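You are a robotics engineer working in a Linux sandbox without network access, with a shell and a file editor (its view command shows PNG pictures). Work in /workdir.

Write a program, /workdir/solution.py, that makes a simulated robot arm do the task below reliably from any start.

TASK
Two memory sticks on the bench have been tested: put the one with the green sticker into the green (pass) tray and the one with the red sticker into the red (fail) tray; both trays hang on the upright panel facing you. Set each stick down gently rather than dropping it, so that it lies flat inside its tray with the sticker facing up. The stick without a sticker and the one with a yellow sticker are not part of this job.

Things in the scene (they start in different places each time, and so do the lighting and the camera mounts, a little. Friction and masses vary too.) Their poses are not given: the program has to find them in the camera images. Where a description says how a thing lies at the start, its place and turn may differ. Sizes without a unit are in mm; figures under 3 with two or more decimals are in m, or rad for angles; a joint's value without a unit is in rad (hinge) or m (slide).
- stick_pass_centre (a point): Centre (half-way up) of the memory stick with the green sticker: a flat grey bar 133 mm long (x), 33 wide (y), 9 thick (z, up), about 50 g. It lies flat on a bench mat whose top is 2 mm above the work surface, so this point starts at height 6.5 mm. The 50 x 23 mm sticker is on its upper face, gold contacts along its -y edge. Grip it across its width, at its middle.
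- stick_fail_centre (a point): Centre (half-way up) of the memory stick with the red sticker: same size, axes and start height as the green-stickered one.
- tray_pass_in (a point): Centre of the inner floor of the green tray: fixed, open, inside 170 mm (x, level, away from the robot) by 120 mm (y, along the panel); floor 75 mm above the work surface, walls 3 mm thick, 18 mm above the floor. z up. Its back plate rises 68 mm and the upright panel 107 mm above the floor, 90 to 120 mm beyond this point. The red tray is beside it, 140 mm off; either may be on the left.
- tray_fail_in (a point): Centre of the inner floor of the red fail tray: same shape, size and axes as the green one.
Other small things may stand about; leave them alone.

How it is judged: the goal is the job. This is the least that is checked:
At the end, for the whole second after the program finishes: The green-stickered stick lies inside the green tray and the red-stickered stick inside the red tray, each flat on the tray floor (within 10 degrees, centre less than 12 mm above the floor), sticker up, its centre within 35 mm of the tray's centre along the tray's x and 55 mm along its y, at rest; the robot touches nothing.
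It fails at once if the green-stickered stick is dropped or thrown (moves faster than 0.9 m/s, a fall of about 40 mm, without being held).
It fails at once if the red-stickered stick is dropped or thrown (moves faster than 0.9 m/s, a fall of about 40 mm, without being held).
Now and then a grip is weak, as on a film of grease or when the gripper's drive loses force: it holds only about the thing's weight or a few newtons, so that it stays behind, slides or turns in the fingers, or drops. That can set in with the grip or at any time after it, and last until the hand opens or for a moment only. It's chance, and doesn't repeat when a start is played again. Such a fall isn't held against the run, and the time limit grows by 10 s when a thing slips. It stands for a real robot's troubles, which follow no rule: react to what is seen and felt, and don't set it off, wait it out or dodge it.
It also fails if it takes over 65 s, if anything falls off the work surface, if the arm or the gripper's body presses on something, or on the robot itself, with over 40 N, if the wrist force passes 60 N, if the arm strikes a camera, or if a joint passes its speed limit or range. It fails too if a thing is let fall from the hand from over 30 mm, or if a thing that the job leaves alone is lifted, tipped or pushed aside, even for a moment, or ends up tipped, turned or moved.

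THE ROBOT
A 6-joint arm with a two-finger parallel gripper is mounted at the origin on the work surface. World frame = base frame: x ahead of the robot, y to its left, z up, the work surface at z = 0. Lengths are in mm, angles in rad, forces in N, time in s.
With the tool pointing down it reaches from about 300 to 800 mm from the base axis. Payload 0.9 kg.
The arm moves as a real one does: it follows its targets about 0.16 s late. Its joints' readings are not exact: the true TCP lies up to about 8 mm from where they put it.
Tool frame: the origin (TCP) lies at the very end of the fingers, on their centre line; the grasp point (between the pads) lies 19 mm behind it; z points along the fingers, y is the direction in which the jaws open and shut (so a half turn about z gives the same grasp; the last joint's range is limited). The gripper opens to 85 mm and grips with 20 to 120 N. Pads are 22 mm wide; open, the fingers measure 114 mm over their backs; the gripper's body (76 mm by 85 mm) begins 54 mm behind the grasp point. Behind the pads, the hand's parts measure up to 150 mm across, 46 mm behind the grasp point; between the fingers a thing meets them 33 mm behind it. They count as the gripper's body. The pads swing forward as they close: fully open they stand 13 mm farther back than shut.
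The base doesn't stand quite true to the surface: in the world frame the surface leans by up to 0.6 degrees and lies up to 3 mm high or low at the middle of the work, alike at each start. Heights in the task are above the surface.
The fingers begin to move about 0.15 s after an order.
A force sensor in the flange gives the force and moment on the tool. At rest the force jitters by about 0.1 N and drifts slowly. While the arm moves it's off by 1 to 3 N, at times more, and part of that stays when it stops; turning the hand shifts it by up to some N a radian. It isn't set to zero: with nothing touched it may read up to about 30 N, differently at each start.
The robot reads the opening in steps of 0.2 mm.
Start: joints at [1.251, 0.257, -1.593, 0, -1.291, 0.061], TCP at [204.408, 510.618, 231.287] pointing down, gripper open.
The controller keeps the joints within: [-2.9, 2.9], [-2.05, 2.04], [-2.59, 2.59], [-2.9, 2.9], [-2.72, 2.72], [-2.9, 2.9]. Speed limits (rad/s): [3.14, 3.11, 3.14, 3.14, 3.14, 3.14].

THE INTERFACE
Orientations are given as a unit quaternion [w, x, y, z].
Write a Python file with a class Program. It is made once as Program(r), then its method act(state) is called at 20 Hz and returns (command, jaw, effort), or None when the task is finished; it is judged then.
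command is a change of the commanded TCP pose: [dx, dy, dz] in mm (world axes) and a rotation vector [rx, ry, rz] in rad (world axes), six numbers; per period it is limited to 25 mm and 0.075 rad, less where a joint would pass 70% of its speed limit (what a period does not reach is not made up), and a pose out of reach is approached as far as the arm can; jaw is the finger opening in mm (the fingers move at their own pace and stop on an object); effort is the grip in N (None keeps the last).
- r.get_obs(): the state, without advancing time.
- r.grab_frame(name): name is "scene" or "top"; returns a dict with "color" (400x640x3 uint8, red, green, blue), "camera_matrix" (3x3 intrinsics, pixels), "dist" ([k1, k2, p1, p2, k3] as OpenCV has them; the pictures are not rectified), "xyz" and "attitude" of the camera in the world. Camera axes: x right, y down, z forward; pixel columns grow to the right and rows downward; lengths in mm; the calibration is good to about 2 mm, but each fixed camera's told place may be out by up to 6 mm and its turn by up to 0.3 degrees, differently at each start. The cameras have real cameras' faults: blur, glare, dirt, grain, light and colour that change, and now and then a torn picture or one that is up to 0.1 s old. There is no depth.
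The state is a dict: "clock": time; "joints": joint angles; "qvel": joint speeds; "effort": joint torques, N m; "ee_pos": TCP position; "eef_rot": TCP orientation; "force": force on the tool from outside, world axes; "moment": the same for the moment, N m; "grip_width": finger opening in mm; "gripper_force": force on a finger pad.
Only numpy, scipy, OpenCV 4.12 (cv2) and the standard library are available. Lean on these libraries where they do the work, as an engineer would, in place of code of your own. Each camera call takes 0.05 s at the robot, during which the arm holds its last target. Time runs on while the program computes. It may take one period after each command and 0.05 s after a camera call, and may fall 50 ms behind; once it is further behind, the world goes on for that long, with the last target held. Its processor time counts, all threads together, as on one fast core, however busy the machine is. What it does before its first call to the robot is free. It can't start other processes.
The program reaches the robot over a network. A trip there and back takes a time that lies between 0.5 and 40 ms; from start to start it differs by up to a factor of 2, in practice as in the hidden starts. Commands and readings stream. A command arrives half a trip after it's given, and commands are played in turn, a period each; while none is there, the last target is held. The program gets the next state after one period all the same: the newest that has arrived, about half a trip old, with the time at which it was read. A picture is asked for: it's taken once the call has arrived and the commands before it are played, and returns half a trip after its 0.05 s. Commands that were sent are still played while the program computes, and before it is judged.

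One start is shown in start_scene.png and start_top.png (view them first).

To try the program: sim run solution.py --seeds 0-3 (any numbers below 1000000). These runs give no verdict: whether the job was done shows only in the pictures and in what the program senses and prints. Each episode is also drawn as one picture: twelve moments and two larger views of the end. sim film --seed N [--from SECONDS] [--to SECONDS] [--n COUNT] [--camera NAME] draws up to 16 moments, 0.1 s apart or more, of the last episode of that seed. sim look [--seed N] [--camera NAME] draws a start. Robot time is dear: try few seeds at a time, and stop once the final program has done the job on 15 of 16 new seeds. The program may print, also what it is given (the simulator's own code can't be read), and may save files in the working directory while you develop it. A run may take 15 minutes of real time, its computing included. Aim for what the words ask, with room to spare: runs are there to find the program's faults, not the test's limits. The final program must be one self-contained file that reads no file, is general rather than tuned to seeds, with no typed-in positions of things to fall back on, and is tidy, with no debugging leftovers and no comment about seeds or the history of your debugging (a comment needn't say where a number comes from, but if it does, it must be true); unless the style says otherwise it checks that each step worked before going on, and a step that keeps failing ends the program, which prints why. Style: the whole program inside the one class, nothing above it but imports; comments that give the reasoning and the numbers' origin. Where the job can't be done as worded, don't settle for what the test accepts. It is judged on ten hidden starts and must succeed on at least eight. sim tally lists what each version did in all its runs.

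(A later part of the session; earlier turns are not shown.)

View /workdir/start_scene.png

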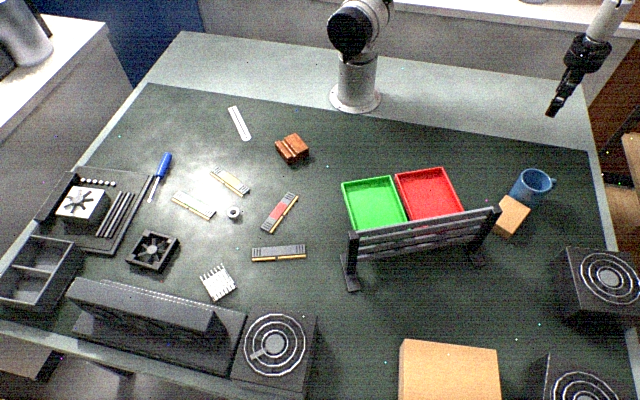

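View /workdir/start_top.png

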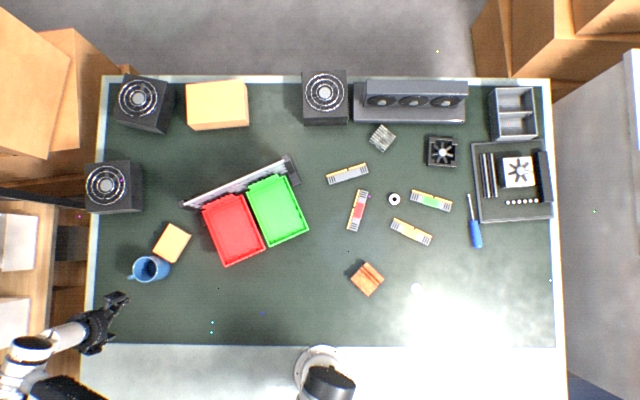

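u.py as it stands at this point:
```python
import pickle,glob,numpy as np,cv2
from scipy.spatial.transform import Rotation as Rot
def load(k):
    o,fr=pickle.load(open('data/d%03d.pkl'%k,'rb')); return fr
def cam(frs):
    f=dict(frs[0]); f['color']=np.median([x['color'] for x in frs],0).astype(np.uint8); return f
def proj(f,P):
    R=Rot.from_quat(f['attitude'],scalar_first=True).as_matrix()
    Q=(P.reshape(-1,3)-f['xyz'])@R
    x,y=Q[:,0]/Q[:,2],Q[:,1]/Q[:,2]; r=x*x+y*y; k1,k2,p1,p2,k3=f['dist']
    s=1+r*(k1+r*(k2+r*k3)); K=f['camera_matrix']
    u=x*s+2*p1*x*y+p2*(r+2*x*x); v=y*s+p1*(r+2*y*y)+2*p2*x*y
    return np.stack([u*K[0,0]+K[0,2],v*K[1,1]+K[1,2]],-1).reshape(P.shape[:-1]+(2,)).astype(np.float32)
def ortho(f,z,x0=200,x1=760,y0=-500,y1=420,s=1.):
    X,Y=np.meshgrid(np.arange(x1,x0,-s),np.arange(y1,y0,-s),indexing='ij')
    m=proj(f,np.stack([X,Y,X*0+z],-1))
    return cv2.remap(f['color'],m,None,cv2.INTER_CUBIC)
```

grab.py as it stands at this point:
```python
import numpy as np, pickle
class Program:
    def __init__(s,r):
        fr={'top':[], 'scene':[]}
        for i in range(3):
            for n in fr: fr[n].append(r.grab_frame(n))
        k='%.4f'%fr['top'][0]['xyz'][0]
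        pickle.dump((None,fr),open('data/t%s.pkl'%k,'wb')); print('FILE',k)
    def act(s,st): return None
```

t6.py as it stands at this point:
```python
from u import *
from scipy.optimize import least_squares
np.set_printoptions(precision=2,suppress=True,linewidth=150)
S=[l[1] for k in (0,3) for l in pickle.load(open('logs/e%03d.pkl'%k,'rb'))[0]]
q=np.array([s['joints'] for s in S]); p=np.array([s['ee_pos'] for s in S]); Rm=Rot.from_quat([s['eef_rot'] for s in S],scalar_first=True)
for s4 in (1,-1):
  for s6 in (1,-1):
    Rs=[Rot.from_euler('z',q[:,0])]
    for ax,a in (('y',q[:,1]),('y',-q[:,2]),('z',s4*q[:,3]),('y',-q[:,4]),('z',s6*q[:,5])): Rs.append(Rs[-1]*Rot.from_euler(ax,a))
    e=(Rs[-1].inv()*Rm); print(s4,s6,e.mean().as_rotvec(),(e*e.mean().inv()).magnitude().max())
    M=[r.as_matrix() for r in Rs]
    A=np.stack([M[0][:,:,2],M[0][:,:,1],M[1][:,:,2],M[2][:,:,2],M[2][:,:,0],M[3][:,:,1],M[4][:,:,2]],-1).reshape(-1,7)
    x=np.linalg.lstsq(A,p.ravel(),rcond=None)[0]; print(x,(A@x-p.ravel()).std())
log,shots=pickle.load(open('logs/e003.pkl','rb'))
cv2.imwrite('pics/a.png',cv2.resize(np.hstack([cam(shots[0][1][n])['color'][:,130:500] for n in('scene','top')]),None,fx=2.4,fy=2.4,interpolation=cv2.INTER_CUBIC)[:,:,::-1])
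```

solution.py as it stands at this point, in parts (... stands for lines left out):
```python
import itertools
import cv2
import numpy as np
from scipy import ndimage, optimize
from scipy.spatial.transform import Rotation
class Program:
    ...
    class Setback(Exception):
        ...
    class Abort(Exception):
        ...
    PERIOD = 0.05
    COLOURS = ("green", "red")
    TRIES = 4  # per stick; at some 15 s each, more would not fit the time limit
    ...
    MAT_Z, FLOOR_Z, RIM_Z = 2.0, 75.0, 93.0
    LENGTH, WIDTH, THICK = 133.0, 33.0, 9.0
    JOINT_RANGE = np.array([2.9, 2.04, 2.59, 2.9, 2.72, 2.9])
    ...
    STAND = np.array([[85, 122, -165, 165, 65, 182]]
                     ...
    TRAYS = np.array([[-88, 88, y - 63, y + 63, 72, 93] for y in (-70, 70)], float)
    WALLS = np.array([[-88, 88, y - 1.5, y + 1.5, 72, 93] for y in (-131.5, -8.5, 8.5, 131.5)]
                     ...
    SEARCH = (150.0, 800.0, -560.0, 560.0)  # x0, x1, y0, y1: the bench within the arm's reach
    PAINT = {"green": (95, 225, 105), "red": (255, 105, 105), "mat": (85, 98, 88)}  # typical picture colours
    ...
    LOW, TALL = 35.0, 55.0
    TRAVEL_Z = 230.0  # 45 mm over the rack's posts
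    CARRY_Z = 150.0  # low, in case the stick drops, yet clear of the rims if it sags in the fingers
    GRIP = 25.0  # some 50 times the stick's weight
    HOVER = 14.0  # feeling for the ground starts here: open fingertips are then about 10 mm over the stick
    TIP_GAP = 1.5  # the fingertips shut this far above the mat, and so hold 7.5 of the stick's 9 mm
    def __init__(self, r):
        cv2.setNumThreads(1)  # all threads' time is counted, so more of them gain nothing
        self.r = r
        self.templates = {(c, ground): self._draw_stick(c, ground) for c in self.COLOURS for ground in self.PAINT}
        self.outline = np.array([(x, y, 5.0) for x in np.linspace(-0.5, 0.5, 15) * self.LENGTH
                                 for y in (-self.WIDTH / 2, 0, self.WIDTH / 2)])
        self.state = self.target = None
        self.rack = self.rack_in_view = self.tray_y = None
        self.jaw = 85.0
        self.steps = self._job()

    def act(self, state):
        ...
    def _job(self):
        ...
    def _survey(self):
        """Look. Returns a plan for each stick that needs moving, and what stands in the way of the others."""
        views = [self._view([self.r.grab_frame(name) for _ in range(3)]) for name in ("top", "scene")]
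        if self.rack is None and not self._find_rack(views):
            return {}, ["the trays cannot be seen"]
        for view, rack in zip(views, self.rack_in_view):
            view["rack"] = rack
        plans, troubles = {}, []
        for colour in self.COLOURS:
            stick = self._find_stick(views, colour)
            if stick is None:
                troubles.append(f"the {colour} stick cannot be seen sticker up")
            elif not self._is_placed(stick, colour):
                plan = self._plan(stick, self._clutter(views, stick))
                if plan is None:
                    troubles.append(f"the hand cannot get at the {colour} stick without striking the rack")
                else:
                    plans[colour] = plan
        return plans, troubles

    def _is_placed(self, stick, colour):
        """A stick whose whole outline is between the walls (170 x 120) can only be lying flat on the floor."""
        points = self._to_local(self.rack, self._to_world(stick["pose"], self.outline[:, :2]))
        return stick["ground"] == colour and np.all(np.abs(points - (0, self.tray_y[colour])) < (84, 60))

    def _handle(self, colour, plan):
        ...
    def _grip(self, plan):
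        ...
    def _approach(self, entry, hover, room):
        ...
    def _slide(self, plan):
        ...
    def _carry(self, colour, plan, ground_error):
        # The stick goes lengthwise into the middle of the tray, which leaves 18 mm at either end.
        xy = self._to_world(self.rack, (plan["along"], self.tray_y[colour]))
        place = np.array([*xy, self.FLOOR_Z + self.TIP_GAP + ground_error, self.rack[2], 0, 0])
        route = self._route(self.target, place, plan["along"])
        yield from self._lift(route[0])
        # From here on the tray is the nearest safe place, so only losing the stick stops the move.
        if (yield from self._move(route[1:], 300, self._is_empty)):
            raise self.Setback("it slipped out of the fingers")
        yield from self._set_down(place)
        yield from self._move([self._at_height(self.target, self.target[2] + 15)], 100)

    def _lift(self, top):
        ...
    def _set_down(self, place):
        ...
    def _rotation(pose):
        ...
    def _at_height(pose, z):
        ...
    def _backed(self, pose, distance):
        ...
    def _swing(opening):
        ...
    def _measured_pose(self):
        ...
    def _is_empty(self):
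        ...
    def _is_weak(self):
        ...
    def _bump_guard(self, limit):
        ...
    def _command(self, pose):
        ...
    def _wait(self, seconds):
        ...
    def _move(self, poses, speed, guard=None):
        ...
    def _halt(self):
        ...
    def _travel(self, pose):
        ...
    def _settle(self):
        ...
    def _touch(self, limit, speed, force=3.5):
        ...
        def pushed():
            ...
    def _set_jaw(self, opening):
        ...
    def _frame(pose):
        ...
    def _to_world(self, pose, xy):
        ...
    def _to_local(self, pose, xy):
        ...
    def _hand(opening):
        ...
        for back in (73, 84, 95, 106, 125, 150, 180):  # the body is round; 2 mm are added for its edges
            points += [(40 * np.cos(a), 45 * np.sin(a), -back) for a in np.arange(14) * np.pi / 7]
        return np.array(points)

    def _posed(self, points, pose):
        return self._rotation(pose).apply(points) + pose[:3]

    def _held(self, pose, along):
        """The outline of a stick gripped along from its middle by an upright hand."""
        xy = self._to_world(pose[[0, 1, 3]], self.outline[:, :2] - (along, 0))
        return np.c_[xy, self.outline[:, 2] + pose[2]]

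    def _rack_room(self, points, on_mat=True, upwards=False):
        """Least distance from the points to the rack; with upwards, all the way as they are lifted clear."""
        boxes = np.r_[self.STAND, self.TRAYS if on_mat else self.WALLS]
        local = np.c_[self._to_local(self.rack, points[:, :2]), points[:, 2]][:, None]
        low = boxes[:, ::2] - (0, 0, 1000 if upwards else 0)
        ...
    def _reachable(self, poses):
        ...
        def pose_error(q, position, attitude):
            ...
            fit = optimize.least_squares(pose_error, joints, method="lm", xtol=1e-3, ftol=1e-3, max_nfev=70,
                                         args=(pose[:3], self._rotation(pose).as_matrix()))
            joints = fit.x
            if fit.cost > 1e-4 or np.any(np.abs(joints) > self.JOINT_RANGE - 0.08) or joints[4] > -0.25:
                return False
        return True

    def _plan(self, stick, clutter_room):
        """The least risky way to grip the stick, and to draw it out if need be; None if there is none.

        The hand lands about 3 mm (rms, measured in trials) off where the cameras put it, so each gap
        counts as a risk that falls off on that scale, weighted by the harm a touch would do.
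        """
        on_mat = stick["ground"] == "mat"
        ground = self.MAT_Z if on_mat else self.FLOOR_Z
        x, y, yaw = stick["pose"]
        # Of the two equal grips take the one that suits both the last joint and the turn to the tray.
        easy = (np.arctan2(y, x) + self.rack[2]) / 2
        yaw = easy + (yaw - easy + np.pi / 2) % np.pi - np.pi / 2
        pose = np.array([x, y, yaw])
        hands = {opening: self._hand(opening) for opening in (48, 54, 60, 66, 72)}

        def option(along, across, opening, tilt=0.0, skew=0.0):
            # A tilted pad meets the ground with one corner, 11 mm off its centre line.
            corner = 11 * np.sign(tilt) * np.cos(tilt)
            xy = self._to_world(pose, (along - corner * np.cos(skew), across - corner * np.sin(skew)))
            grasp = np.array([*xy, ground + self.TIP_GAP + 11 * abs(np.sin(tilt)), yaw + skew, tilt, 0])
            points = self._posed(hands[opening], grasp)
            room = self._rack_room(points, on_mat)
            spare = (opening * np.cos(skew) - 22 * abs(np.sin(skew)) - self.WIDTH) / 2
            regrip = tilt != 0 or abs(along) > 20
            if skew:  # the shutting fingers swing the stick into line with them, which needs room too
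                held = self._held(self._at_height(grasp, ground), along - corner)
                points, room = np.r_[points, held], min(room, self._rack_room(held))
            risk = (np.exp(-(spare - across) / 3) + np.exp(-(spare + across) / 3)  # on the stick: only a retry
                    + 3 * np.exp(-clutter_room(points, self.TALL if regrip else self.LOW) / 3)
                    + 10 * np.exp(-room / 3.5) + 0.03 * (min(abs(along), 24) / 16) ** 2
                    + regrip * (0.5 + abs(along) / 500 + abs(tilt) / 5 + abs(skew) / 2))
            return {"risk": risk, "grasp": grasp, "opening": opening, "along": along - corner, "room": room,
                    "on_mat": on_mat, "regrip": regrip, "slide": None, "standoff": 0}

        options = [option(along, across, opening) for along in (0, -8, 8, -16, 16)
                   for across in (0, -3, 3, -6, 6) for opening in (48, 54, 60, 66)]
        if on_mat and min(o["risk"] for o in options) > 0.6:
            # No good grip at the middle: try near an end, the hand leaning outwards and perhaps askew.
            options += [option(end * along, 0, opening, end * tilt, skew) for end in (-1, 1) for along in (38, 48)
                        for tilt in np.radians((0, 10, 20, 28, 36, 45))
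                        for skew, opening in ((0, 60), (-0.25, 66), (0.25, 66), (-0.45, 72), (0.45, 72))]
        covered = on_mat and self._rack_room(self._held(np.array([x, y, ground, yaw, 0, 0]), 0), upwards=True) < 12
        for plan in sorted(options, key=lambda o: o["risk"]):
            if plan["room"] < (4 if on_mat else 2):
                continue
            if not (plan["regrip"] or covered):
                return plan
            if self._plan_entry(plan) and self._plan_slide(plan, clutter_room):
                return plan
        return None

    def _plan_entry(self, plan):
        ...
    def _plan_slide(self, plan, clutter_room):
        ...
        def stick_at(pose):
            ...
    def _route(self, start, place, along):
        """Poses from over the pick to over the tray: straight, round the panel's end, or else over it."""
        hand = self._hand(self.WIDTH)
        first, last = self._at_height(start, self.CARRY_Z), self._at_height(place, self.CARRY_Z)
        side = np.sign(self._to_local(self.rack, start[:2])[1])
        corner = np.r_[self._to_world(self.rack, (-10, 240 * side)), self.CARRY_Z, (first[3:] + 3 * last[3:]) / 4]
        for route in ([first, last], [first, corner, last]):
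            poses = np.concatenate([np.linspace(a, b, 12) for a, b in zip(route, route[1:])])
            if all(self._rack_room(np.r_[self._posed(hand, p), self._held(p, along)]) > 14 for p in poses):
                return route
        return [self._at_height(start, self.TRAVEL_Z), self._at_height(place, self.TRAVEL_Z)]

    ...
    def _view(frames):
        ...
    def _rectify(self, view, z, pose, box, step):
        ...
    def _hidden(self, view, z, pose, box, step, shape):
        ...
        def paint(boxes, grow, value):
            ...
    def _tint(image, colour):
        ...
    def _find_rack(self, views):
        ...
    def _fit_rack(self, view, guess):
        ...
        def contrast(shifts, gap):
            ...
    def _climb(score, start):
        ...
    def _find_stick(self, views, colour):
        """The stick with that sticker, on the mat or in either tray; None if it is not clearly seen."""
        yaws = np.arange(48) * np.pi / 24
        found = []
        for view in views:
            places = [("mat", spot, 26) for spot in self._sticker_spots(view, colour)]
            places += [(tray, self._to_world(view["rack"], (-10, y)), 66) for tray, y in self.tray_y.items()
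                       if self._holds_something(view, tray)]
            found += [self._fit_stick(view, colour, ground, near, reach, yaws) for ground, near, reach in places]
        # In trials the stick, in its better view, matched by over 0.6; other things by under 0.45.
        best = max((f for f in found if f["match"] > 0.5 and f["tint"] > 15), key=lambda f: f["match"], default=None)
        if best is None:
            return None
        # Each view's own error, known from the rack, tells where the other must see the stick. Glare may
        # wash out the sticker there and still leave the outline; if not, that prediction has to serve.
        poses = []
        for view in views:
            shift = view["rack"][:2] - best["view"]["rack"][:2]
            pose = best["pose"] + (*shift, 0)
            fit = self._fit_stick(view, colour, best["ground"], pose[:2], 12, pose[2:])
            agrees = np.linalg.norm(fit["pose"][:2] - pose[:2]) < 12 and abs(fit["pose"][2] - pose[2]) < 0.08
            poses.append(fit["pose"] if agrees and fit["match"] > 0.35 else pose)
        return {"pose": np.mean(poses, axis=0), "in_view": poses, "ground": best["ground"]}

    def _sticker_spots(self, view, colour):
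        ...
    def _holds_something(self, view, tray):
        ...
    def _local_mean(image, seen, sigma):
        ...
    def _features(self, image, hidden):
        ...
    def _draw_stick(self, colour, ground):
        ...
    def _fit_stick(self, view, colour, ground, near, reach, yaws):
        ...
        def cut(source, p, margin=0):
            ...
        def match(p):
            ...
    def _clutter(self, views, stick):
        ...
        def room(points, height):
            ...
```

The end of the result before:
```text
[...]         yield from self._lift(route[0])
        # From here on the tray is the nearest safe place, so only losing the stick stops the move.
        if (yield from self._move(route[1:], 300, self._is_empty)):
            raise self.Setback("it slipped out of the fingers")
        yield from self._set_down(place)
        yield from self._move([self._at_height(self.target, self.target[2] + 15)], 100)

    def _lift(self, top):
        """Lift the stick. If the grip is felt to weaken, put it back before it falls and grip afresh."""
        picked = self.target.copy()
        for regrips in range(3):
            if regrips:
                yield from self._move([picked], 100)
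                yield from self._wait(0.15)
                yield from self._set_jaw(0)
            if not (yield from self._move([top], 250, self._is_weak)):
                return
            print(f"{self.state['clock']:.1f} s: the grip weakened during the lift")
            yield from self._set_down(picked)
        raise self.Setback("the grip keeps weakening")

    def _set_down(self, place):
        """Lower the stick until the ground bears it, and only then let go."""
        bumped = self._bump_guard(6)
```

```bash
cd /workdir; cat > t12.py <<'E'
from u import *
from solution import Program
for f in sorted(glob.glob('logs/r*.pkl')):
    _,VS=pickle.load(open(f,'rb')); p=Program(None)
    for V in VS:
        for v in V: v['image']=v['image'].astype(np.float32)
    p._find_rack(VS[0]); V=VS[-1]; s=''
    for c in p.COLOURS:
        for v in V:
            g=p._fit_stick(v,c,c,p._to_world(v['rack'],(-10,p.tray_y[c])),66,np.arange(48)*np.pi/24); s+=' %.2f/%d/%d'%(g['match'],g['tint'],p._holds_something(v,c))
    print(s)
E
OMP_NUM_THREADS=1 python3 t12.py
```

```text
 0.82/136/1 0.77/115/1 0.86/155/1 0.78/181/1
 0.60/16/1 0.82/93/1 0.75/32/1 0.86/150/1
 0.76/62/1 0.82/131/1 0.81/113/1 0.82/170/1
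 0.76/49/1 0.76/88/1 0.80/111/1 0.83/126/1
 0.73/64/1 0.79/142/1 0.85/122/1 0.86/149/1
 0.84/107/1 0.81/99/1 0.87/157/1 0.81/186/1
 0.71/70/1 0.79/91/1 0.83/138/1 0.84/122/1
 0.75/76/1 0.76/105/1 0.87/138/1 0.82/134/1
 0.67/22/1 0.43/0/1 0.79/83/1 0.76/59/1
 0.81/98/1 0.76/127/1 0.85/139/1 0.73/133/1
 0.84/128/1 0.79/129/1 0.86/156/1 0.84/192/1
 0.78/72/1 0.84/111/1 0.79/75/1 0.83/98/1
```

```bash
cd /workdir; python3 - <<'E'
s=open('solution.py').read()
def rep(a,b):
    global s
    assert s.count(a)==1,(a,s.count(a)); s=s.replace(a,b)
rep('''        # In trials the stick, in its better view, matched by over 0.6; other things by under 0.45.
        best = max((f for f in found if f["match"] > 0.5 and f["tint"] > 15), key=lambda f: f["match"], default=None)
''','''        # In trials the stick, in its better view, matched by over 0.6; anything else so tinted by under 0.5.
        best = max((f for f in found if f["match"] > 0.55 and f["tint"] > 15), key=lambda f: f["match"], default=None)
''')
open('solution.py','w').write(s)
E
sim run solution.py --seeds 200-207 | tee f1.txt; sim tally | tail -2
```

```text
seed 200: ran (37.2 s, 2.49 s of it while the program computed)
  peaks (forces smoothed over 0.04 s; joint_speed as a share of its limit): {'wrist_N': 10.37, 'joint_speed': 0.42}
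  printed:
    Done: both sticks are seen lying in their trays.
seed 201: ran (39.96 s, 2.58 s of it while the program computed)
  peaks (forces smoothed over 0.04 s; joint_speed as a share of its limit): {'wrist_N': 12.63, 'joint_speed': 0.31}
  printed:
    9.2 s: the grip weakened during the lift
    Done: both sticks are seen lying in their trays.
seed 202: ran (37.03 s, 2.93 s of it while the program computed)
  peaks (forces smoothed over 0.04 s; joint_speed as a share of its limit): {'wrist_N': 14.0, 'joint_speed': 0.29}
  printed:
    Done: both sticks are seen lying in their trays.
seed 203: ran (38.53 s, 3.55 s of it while the program computed)
  peaks (forces smoothed over 0.04 s; joint_speed as a share of its limit): {'wrist_N': 20.03, 'joint_speed': 0.29}
  printed:
    Done: both sticks are seen lying in their trays.
seed 204: ran (36.21 s, 2.93 s of it while the program computed)
  peaks (forces smoothed over 0.04 s; joint_speed as a share of its limit): {'wrist_N': 12.05, 'joint_speed': 0.4}
  printed:
    Done: both sticks are seen lying in their trays.
seed 205: ran (56.13 s, 4.7 s of it while the program computed)
  peaks (forces smoothed over 0.04 s; joint_speed as a share of its limit): {'wrist_N': 12.76, 'joint_speed': 0.29}
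  printed:
    Done: both sticks are seen lying in their trays.
seed 206: ran (35.25 s, 2.2 s of it while the program computed)
  peaks (forces smoothed over 0.04 s; joint_speed as a share of its limit): {'wrist_N': 21.03, 'joint_speed': 0.42}
  printed:
    Done: both sticks are seen lying in their trays.
seed 207: ran (36.39 s, 3.39 s of it while the program computed)
  peaks (forces smoothed over 0.04 s; joint_speed as a share of its limit): {'wrist_N': 13.28, 'joint_speed': 0.32}
  printed:
    Done: both sticks are seen lying in their trays.
seed 200 drawn, picture: /workdir/pics/film_83_200.png
seed 201 drawn, picture: /workdir/pics/film_83_201.png
seed 202 drawn, picture: /workdir/pics/film_83_202.png
seed 203 drawn, picture: /workdir/pics/film_83_203.png
seed 204 drawn, picture: /workdir/pics/film_83_204.png
seed 205 drawn, picture: /workdir/pics/film_83_205.png
seed 206 drawn, picture: /workdir/pics/film_83_206.png
seed 207 drawn, picture: /workdir/pics/film_83_207.png
8 run
version 8, inj.py: 3 runs, on seeds 101,103,105; peak wrist force 30 N, highest fall 3 mm, largest shift of a thing to be left alone 0 mm
version 9, solution.py as it stands: 8 runs, on seeds 200-207; peak wrist force 21 N, highest fall 0 mm, largest shift of a thing to be left alone 33 mm
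```

View /workdir/pics/film_83_205.png

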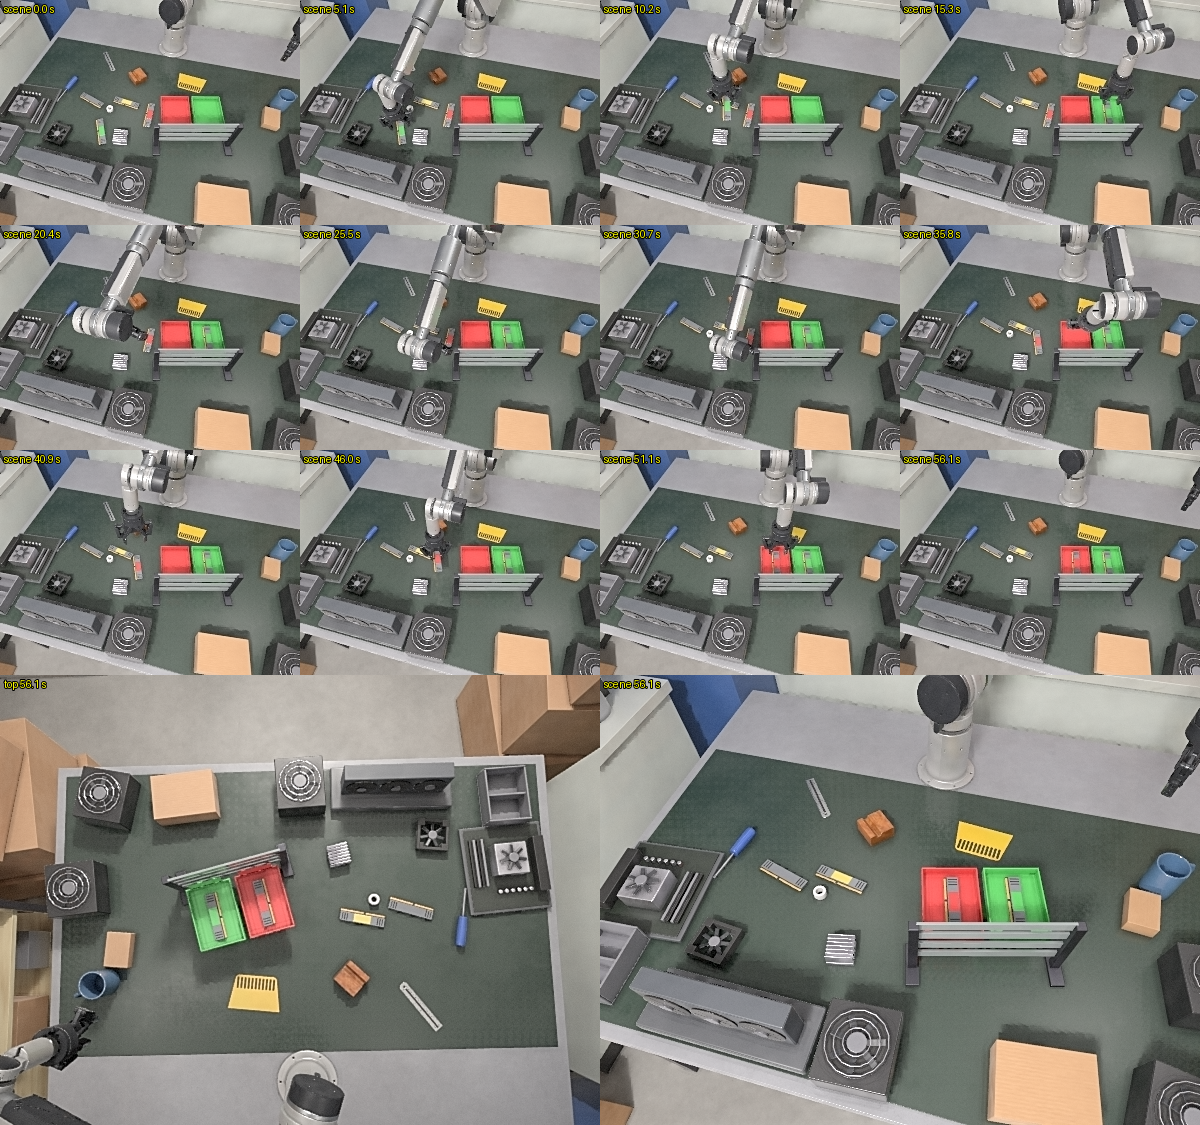

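```bash
cd /workdir; sim run grab.py --seeds 205 > g.txt; awk '/^seed .*ran/{s=$2+0} /FILE/{printf "mv data/t%s.pkl data/d%03d.pkl\n",$2,s}' g.txt | sh
cat > t13.py <<'E'
import sys,time
from u import *
from solution import Program
np.set_printoptions(precision=2,suppress=True,linewidth=170)
tiles=[]
for k,c in eval(sys.argv[1]):
    p=Program(None); fr=load(k); V=[p._view(fr[n][:3]) for n in ('top','scene')]; p._find_rack(V)
    for v,r in zip(V,p.rack_in_view): v['rack']=r
    st=p._find_stick(V,c); room=p._clutter(V,st); t=time.process_time(); pl=p._plan(st,room); print(k,st['pose'],p._to_local(p.rack,st['pose'][:2]),pl,'%.2f'%(time.process_time()-t))
    dist=[c.cell_contents for c in room.__closure__ if isinstance(c.cell_contents,np.ndarray)][0]
    im=p._rectify(V[0],11,st['in_view'][0],(-260,260,-260,260),1.).astype(np.uint8)
    cv2.drawContours(im,[2*c for c in cv2.findContours((dist==0).astype(np.uint8),cv2.RETR_LIST,1)[0]],-1,(255,0,255),1)
    for g,col in ((pl['grasp'],(0,255,255)),(pl['slide'],(255,255,0))) if pl else ():
        if g is None: continue
        q=p._posed(p._hand(pl['opening']),g); q=np.r_[q[q[:,2]<55],p._held(g,pl['along'])]
        for u in (p._to_local(st['pose'],q[:,:2])+260): cv2.circle(im,(int(u[0]),int(u[1])),1,col)
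    tiles.append(im)
while len(tiles)%3: tiles.append(im*0)
cv2.imwrite('pics/a.png',np.vstack([np.hstack(tiles[i:i+3]) for i in range(0,len(tiles),3)])[:,:,::-1])
E
OMP_NUM_THREADS=1 python3 t13.py "[(205,'red'),(0,'green'),(15,'red')]"; grep -n "def _plan(" solution.py; sed -n '/def _plan(/,/def _route/p' solution.py
```

View /workdir/pics/a.png

```text
205 [497.99 -16.73   0.06] [ -39.64 -188.49] {'risk': np.float64(2.1845382349079974), 'grasp': array([527.67, -10.96,   9.97,  -0.39,   0.63,   0.  ]), 'opening': 72, 'along': np.float64(29.100813061875577), 'room': np.float64(7.596582277935564), 'on_mat': True, 'regrip': np.True_, 'slide': array([552.67, -54.26,   9.97,   0.01,   0.63,   0.  ]), 'standoff': 120} 0.11
0 [490.66 -27.63   3.7 ] [ -64.15 -151.14] {'risk': np.float64(0.7932556104654198), 'grasp': array([458.19, -47.92,   8.66,   0.56,  -0.49,   0.  ]), 'opening': 60, 'along': np.float64(-38.2875764785518), 'room': np.float64(25.256738378030715), 'on_mat': True, 'regrip': np.True_, 'slide': array([ 420.69, -112.87,    8.66,    0.56,   -0.49,    0.  ]), 'standoff': 0} 0.10
15 [542.03 -10.71   1.03] [ -28.72 -156.96] {'risk': np.float64(0.801387479674446), 'grasp': array([522.54, -42.94,   7.26,   1.03,  -0.35,   0.  ]), 'opening': 60, 'along': np.float64(-37.663381171355006), 'room': np.float64(19.926293003909034), 'on_mat': True, 'regrip': np.True_, 'slide': array([ 560.04, -107.9 ,    7.26,    1.43,   -0.35,    0.  ]), 'standoff': 0} 0.09
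447:    def _plan(self, stick, clutter_room):
    def _plan(self, stick, clutter_room):
        """The least risky way to grip the stick, and to draw it out if need be; None if there is none.

        The hand lands about 3 mm (rms, measured in trials) off where the cameras put it, so each gap
        counts as a risk that falls off on that scale, weighted by the harm a touch would do.
        """
        on_mat = stick["ground"] == "mat"
        ground = self.MAT_Z if on_mat else self.FLOOR_Z
        x, y, yaw = stick["pose"]
        # Of the two equal grips take the one that suits both the last joint and the turn to the tray.
        easy = (np.arctan2(y, x) + self.rack[2]) / 2
        yaw = easy + (yaw - easy + np.pi / 2) % np.pi - np.pi / 2
        pose = np.array([x, y, yaw])
        hands = {opening: self._hand(opening) for opening in (48, 54, 60, 66, 72)}

        def option(along, across, opening, tilt=0.0, skew=0.0):
            # A tilted pad meets the ground with one corner, 11 mm off its centre line.
            corner = 11 * np.sign(tilt) * np.cos(tilt)
            xy = self._to_world(pose, (along - corner * np.cos(skew), across - corner * np.sin(skew)))
            grasp = np.array([*xy, ground + self.TIP_GAP + 11 * abs(np.sin(tilt)), yaw + skew, tilt, 0])
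            points = self._posed(hands[opening], grasp)
            room = self._rack_room(points, on_mat)
            spare = (opening * np.cos(skew) - 22 * abs(np.sin(skew)) - self.WIDTH) / 2
            regrip = tilt != 0 or abs(along) > 20
            if skew:  # the shutting fingers swing the stick into line with them, which needs room too
                held = self._held(self._at_height(grasp, ground), along - corner)
                points, room = np.r_[points, held], min(room, self._rack_room(held))
            risk = (np.exp(-(spare - across) / 3) + np.exp(-(spare + across) / 3)  # on the stick: only a retry
                    + 3 * np.exp(-clutter_room(points, self.TALL if regrip else self.LOW) / 3)
                    + 10 * np.exp(-room / 3.5) + 0.03 * (min(abs(along), 24) / 16) ** 2
                    + regrip * (0.5 + abs(along) / 500 + abs(tilt) / 5 + abs(skew) / 2))
            return {"risk": risk, "grasp": grasp, "opening": opening, "along": along - corner, "room": room,
                    "on_mat": on_mat, "regrip": regrip, "slide": None, "standoff": 0}

        options = [option(along, across, opening) for along in (0, -8, 8, -16, 16)
                   for across in (0, -3, 3, -6, 6) for opening in (48, 54, 60, 66)]
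        if on_mat and min(o["risk"] for o in options) > 0.6:
            # No good grip at the middle: try near an end, the hand leaning outwards and perhaps askew.
            options += [option(end * along, 0, opening, end * tilt, skew) for end in (-1, 1) for along in (38, 48)
                        for tilt in np.radians((0, 10, 20, 28, 36, 45))
                        for skew, opening in ((0, 60), (-0.25, 66), (0.25, 66), (-0.45, 72), (0.45, 72))]
        covered = on_mat and self._rack_room(self._held(np.array([x, y, ground, yaw, 0, 0]), 0), upwards=True) < 12
        for plan in sorted(options, key=lambda o: o["risk"]):
            if plan["room"] < (4 if on_mat else 2):
                continue
            if not (plan["regrip"] or covered):
                return plan
            if self._plan_entry(plan) and self._plan_slide(plan, clutter_room):
                return plan
        return None

    def _plan_entry(self, plan):
        """Find how far back along its fingers a tilted hand must come down to pass the rack."""
        hand, grasp = self._hand(plan["opening"]), plan["grasp"]
        if grasp[4] == 0:
            return True
        for standoff in range(0, 121, 15):
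            entry = self._backed(grasp, self.HOVER + standoff)
            if self._rack_room(self._posed(hand, entry), upwards=True) >= 15:
                break
        else:
            return False
        # The same grip with the hand half a turn round may suit the last joint better.
        for turn, sign in ((0, 1), (-np.pi * np.sign(grasp[3]), -1)):
            poses = [p * (1, 1, 1, 1, sign, 1) + (0, 0, 0, turn, 0, 0)
                     for p in (self._at_height(entry, self.TRAVEL_Z), entry, grasp)]
            if self._reachable(poses):
                plan.update(grasp=poses[-1], along=sign * plan["along"], standoff=standoff)
                return True
        return False

    def _plan_slide(self, plan, clutter_room):
        """Find a short clear way along the mat to where an upright hand can lift the stick by its middle."""
        grasp, hand, upright = plan["grasp"], self._hand(self.WIDTH), self._hand(60)

        def stick_at(pose):
            return np.array([*self._to_world(pose[[0, 1, 3]], (-plan["along"], 0)), self.MAT_Z, pose[3], 0, 0])

        ends = []
        for length, heading, turn in itertools.product((25, 50, 75, 100, 125), np.arange(12) * np.pi / 6,
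                                                       (0, -0.4, 0.4)):
            end = grasp + (length * np.cos(heading), length * np.sin(heading), 0, turn, 0, 0)
            middle = stick_at(end)
            if self._rack_room(self._held(middle, 0), upwards=True) < 18:
                continue
            points = self._posed(upright, middle)
            if self._rack_room(points) < 20:
                continue
            risk = length / 1000 + abs(turn) / 20 + np.exp(-clutter_room(points, self.LOW) / 4)
            for pose in np.linspace(grasp, end, 6)[1:]:
                points = np.r_[self._posed(hand, pose), self._held(stick_at(pose), 0)]
                risk += np.exp(-clutter_room(points, self.TALL) / 5) + 2 * np.exp(-self._rack_room(points) / 3.5)
            ends.append((risk, end))
        for _, end in sorted(ends, key=lambda e: e[0])[:8]:
            if self._reachable([self._at_height(end, self.TRAVEL_Z), end]):
                plan["slide"] = end
                return True
        return False

    def _route(self, start, place, along):
```

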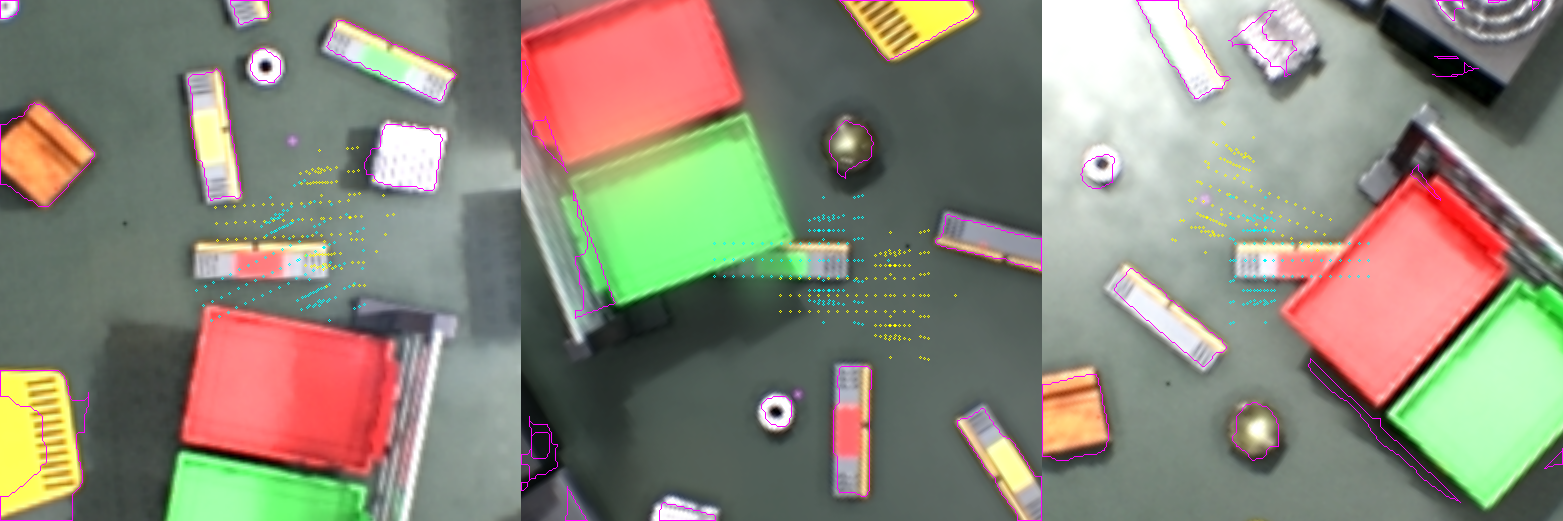

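```bash
cd /workdir; python3 - <<'E'
s=open('solution.py').read()
def rep(a,b):
    global s
    assert s.count(a)==1,(a,s.count(a)); s=s.replace(a,b)
a=s.index('        def option(along'); b=s.index('    def _plan_entry')
s=s[:a]+'''        def option(along, across, opening, tilt=0.0, skew=0.0):
            # A tilted pad meets the ground with one corner, 11 mm off its centre line.
            corner = 11 * np.sign(tilt) * np.cos(tilt)
            xy = self._to_world(pose, (along - corner * np.cos(skew), across - corner * np.sin(skew)))
            grasp = np.array([*xy, ground + self.TIP_GAP + 11 * abs(np.sin(tilt)), yaw + skew, tilt, 0])
            # The stick's middle and yaw in the hand. Fingers that come askew may or may not square it up.
            in_hand = [np.array([corner - along * np.cos(turn), along * np.sin(turn), -turn])
                       for turn in np.unique([0, skew / 2, skew])]
            regrip = tilt != 0 or abs(along) > 20
            plan = {"grasp": grasp, "opening": opening, "in_hand": in_hand, "on_mat": on_mat, "regrip": regrip,
                    "slide": None, "standoff": 0}
            points = self._posed(hands[opening], grasp)
            plan["room"] = self._rack_room(points, on_mat)
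            if skew:
                points = np.r_[points, self._held(self._at_height(grasp, ground), in_hand)]
            if min(plan["room"], self._rack_room(points, on_mat), clutter_room(points, self.LOW)) < 3:
                return None
            spare = (opening * np.cos(skew) - 22 * abs(np.sin(skew)) - self.WIDTH) / 2
            plan["risk"] = (np.exp(-(spare - across) / 3) + np.exp(-(spare + across) / 3)  # on the stick: a retry
                            + 3 * np.exp(-clutter_room(points, self.TALL if regrip else self.LOW) / 3)
                            + 10 * np.exp(-plan["room"] / 3.5) + 0.03 * (min(abs(along), 24) / 16) ** 2
                            + regrip * (0.5 + abs(along) / 500 + abs(tilt) / 5 + abs(skew) / 2))
            return plan

        options = [option(along, across, opening) for along in (0, -8, 8, -16, 16)
                   for across in (0, -3, 3, -6, 6) for opening in (48, 54, 60, 66)]
        covered = on_mat and self._rack_room(np.c_[self._to_world(pose, self.outline[:, :2]), self.outline[:, 2]],
                                             upwards=True) < 12
        if covered or (on_mat and not any(o and o["risk"] < 0.6 for o in options)):
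            # No good grip at the middle: try near an end, the hand leaning outwards and perhaps askew.
            ways = ((0, 0, 60), (0, -4, 60), (0, 4, 60), (-0.25, 0, 66), (0.25, 0, 66), (-0.45, 0, 72), (0.45, 0, 72))
            options += [option(end * along, across, opening, end * tilt, skew) for end in (-1, 1)
                        for along in (38, 48) for tilt in np.radians((0, 10, 20, 28, 36, 45))
                        for skew, across, opening in ways]
        # A slide only adds risk, so the search ends at the first grip that is worse than the best whole plan,
        # or after six slides are worked out: the clock runs while planning.
        best, slides = None, 0
        for plan in sorted(filter(None, options), key=lambda o: o["risk"]):
            if best is not None and (plan["risk"] >= best["risk"] or slides >= 6):
                break
            if plan["regrip"] or covered:
                if not self._plan_entry(plan):
                    continue
                slides += 1
                if not self._plan_slide(plan, clutter_room):
                    continue
            if best is None or plan["risk"] < best["risk"]:
                best = plan
        return best

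'''+s[b:]
rep('''plan.update(grasp=poses[-1], along=sign * plan["along"], standoff=standoff)''',
'''plan.update(grasp=poses[-1], standoff=standoff, in_hand=[p * (sign, sign, 1) for p in plan["in_hand"]])''')
a=s.index('    def _plan_slide'); b=s.index('    def _route')
s=s[:a]+'''    def _plan_slide(self, plan, clutter_room):
        """Find a short clear way along the mat to where an upright hand can lift the stick by its middle."""
        grasp, in_hand = plan["grasp"], plan["in_hand"]
        # The fingers open again at the end, so the open hand has to fit.
        hand, upright = self._hand(plan["opening"]), self._hand(60)

        def risk_of(end):
            """None if the way is ruled out."""
            risk = 0
            for x, y, turn in in_hand:
                middle = np.array([*self._to_world(end[[0, 1, 3]], (x, y)), self.MAT_Z, end[3] + turn, 0, 0])
                points = self._posed(upright, middle)
                room = self._rack_room(points)
                if room < 12 or self._rack_room(self._held(middle, [np.zeros(3)]), upwards=True) < 16:
                    return None
                risk = max(risk, 3 * np.exp(-clutter_room(points, self.LOW) / 3) + 10 * np.exp(-room / 3.5))
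            # Poses are checked about every 12 mm, as seen at the stick's far end.
            count = int((np.linalg.norm(end[:2] - grasp[:2]) + 115 * abs(end[3] - grasp[3])) / 12) + 2
            way = np.linspace(grasp, end, count)[1:]
            swept = np.concatenate([self._held(self._at_height(pose, self.MAT_Z), in_hand) for pose in way])
            gap = min(clutter_room(swept, self.LOW), self._rack_room(swept))
            if gap < 10:
                return None
            swept = np.concatenate([self._posed(hand, pose) for pose in way[::-2]])
            room = self._rack_room(swept)
            if room < min(plan["room"], 8) or clutter_room(swept, self.LOW) < 6:
                return None
            return (risk + 3 * np.exp(-gap / 6) + 3 * np.exp(-clutter_room(swept, self.TALL) / 3)
                    + 10 * np.exp(-room / 3.5))

        ends = []
        for length, heading, turn in itertools.product((20, 40, 60, 85, 115), np.arange(12) * np.pi / 6,
                                                       (0, -0.3, 0.3, -0.6, 0.6)):
            end = grasp + (length * np.cos(heading), length * np.sin(heading), 0, turn, 0, 0)
            risk = risk_of(end)
            if risk is not None:
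                ends.append((risk + length / 1000 + abs(turn) / 10, end))
        for risk, end in sorted(ends, key=lambda e: e[0])[:6]:
            if self._reachable([self._at_height(end, self.TRAVEL_Z), end]):
                plan.update(slide=end, risk=plan["risk"] + risk)
                return True
        return False

'''+s[b:]
rep('''    def _held(self, pose, along):
        """The outline of a stick gripped along from its middle by an upright hand."""
        xy = self._to_world(pose[[0, 1, 3]], self.outline[:, :2] - (along, 0))
        return np.c_[xy, self.outline[:, 2] + pose[2]]
''','''    def _held(self, pose, in_hand):
        """The outline of a level stick in a hand at pose, for each of its possible flat poses in that hand."""
        xy = self._to_world(pose[[0, 1, 3]], np.concatenate([self._to_world(p, self.outline) for p in in_hand]))
        return np.c_[xy, np.full(len(xy), pose[2] + self.THICK / 2)]
''')
rep('''np.array([(x, y, 5.0) for x in np.linspace(-0.5, 0.5, 15) * self.LENGTH''','''np.array([(x, y) for x in np.linspace(-0.5, 0.5, 15) * self.LENGTH''')
rep('''        covered = on_mat and self._rack_room(np.c_[self._to_world(pose, self.outline[:, :2]), self.outline[:, 2]],
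                                             upwards=True) < 12
''','''        lying = self._held(np.array([x, y, ground, yaw, 0, 0]), [np.zeros(3)])
        covered = on_mat and self._rack_room(lying, upwards=True) < 12
''')
rep('self.outline[:, :2]))','self.outline))')
rep('(plan["along"], self.tray_y[colour])','(-plan["in_hand"][0][0], self.tray_y[colour])')
rep('self._route(self.target, place, plan["along"])','self._route(self.target, place, plan["in_hand"])')
rep('def _route(self, start, place, along)','def _route(self, start, place, in_hand)')
rep('self._held(p, along)','self._held(p, in_hand)')
rep("without striking the rack","without striking something")
open('solution.py','w').write(s)
E
sed -i "s/pl\['along'\])\]/pl['in_hand'])]/" t13.py; sed -i "s/pl\['along'\]/-pl['in_hand'][0][0]/" t7.py; sed -i "s/0,0\]),0))/0,0]),[np.zeros(3)]))/" t9.py
OMP_NUM_THREADS=1 python3 t13.py "[(205,'red'),(0,'green'),(15,'red'),(40,'green'),(29,'green'),(6,'green')]" | sed 's/np.float64//g'
```

View /workdir/pics/a.png

```text
205 [497.99 -16.73   0.06] [ -39.64 -188.49] {'grasp': array([458.55, -17.05,   9.97,   0.31,  -0.63,   0.  ]), 'opening': 66, 'in_hand': [array([39.1, -0. , -0. ]), array([38.73, -5.98, -0.12]), array([ 37.61, -11.88,  -0.25])], 'on_mat': True, 'regrip': np.True_, 'slide': array([358.96, -74.55,   9.97,   0.61,  -0.63,   0.  ]), 'standoff': 45, 'room': (14.276249508359774), 'risk': (7.368789052633803)} 0.94
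0 [490.66 -27.63   3.7 ] [ -64.15 -151.14] {'grasp': array([458.19, -47.92,   8.66,   0.56,  -0.49,   0.  ]), 'opening': 60, 'in_hand': [array([38.29, -0.  , -0.  ])], 'on_mat': True, 'regrip': np.True_, 'slide': array([428.19, -99.88,   8.66,   0.56,  -0.49,   0.  ]), 'standoff': 0, 'room': (25.256738378030715), 'risk': (0.8857690165663111)} 0.59
15 [542.03 -10.71   1.03] [ -28.72 -156.96] {'grasp': array([519.12, -40.88,   7.26,   1.03,  -0.35,   0.  ]), 'opening': 60, 'in_hand': [array([37.66, -0.  , -0.  ])], 'on_mat': True, 'regrip': np.True_, 'slide': array([ 561.62, -114.49,    7.26,    1.63,   -0.35,    0.  ]), 'standoff': 0, 'room': (21.062662408669844), 'risk': (1.0559674841107474)} 0.52
40 [481.9   -8.59   2.92] [ -73.86 -126.1 ] {'grasp': array([445.12,   4.24,   7.26,   0.23,  -0.35,   0.  ]), 'opening': 72, 'in_hand': [array([37.66, -0.  , -0.  ]), array([ 36.45, -10.71,  -0.23]), array([ 32.88, -20.88,  -0.45])], 'on_mat': True, 'regrip': np.True_, 'slide': array([330.12,   4.24,   7.26,   0.83,  -0.35,   0.  ]), 'standoff': 15, 'room': (6.321140131014928), 'risk': (3.315591374602618)} 0.47
29 [454.29 -20.84   1.24] [ -91.99 -167.02] {'grasp': array([446.19, -34.96,   3.5 ,   1.24,   0.  ,   0.  ]), 'opening': 66, 'in_hand': [array([16., -0., -0.])], 'on_mat': True, 'regrip': False, 'slide': array([446.19, -94.96,   3.5 ,   0.94,   0.  ,   0.  ]), 'standoff': 0, 'room': (12.198983006270474), 'risk': (0.7964117178130597)} 0.67
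6 [520.61 -20.93   3.96] [ -91.01 -187.66] {'grasp': array([511.81, -34.63,   3.5 ,   0.81,   0.  ,   0.  ]), 'opening': 66, 'in_hand': [array([16., -0., -0.])], 'on_mat': True, 'regrip': False, 'slide': None, 'standoff': 0, 'room': (22.826576600130004), 'risk': (0.05732150323118909)} 0.03
```

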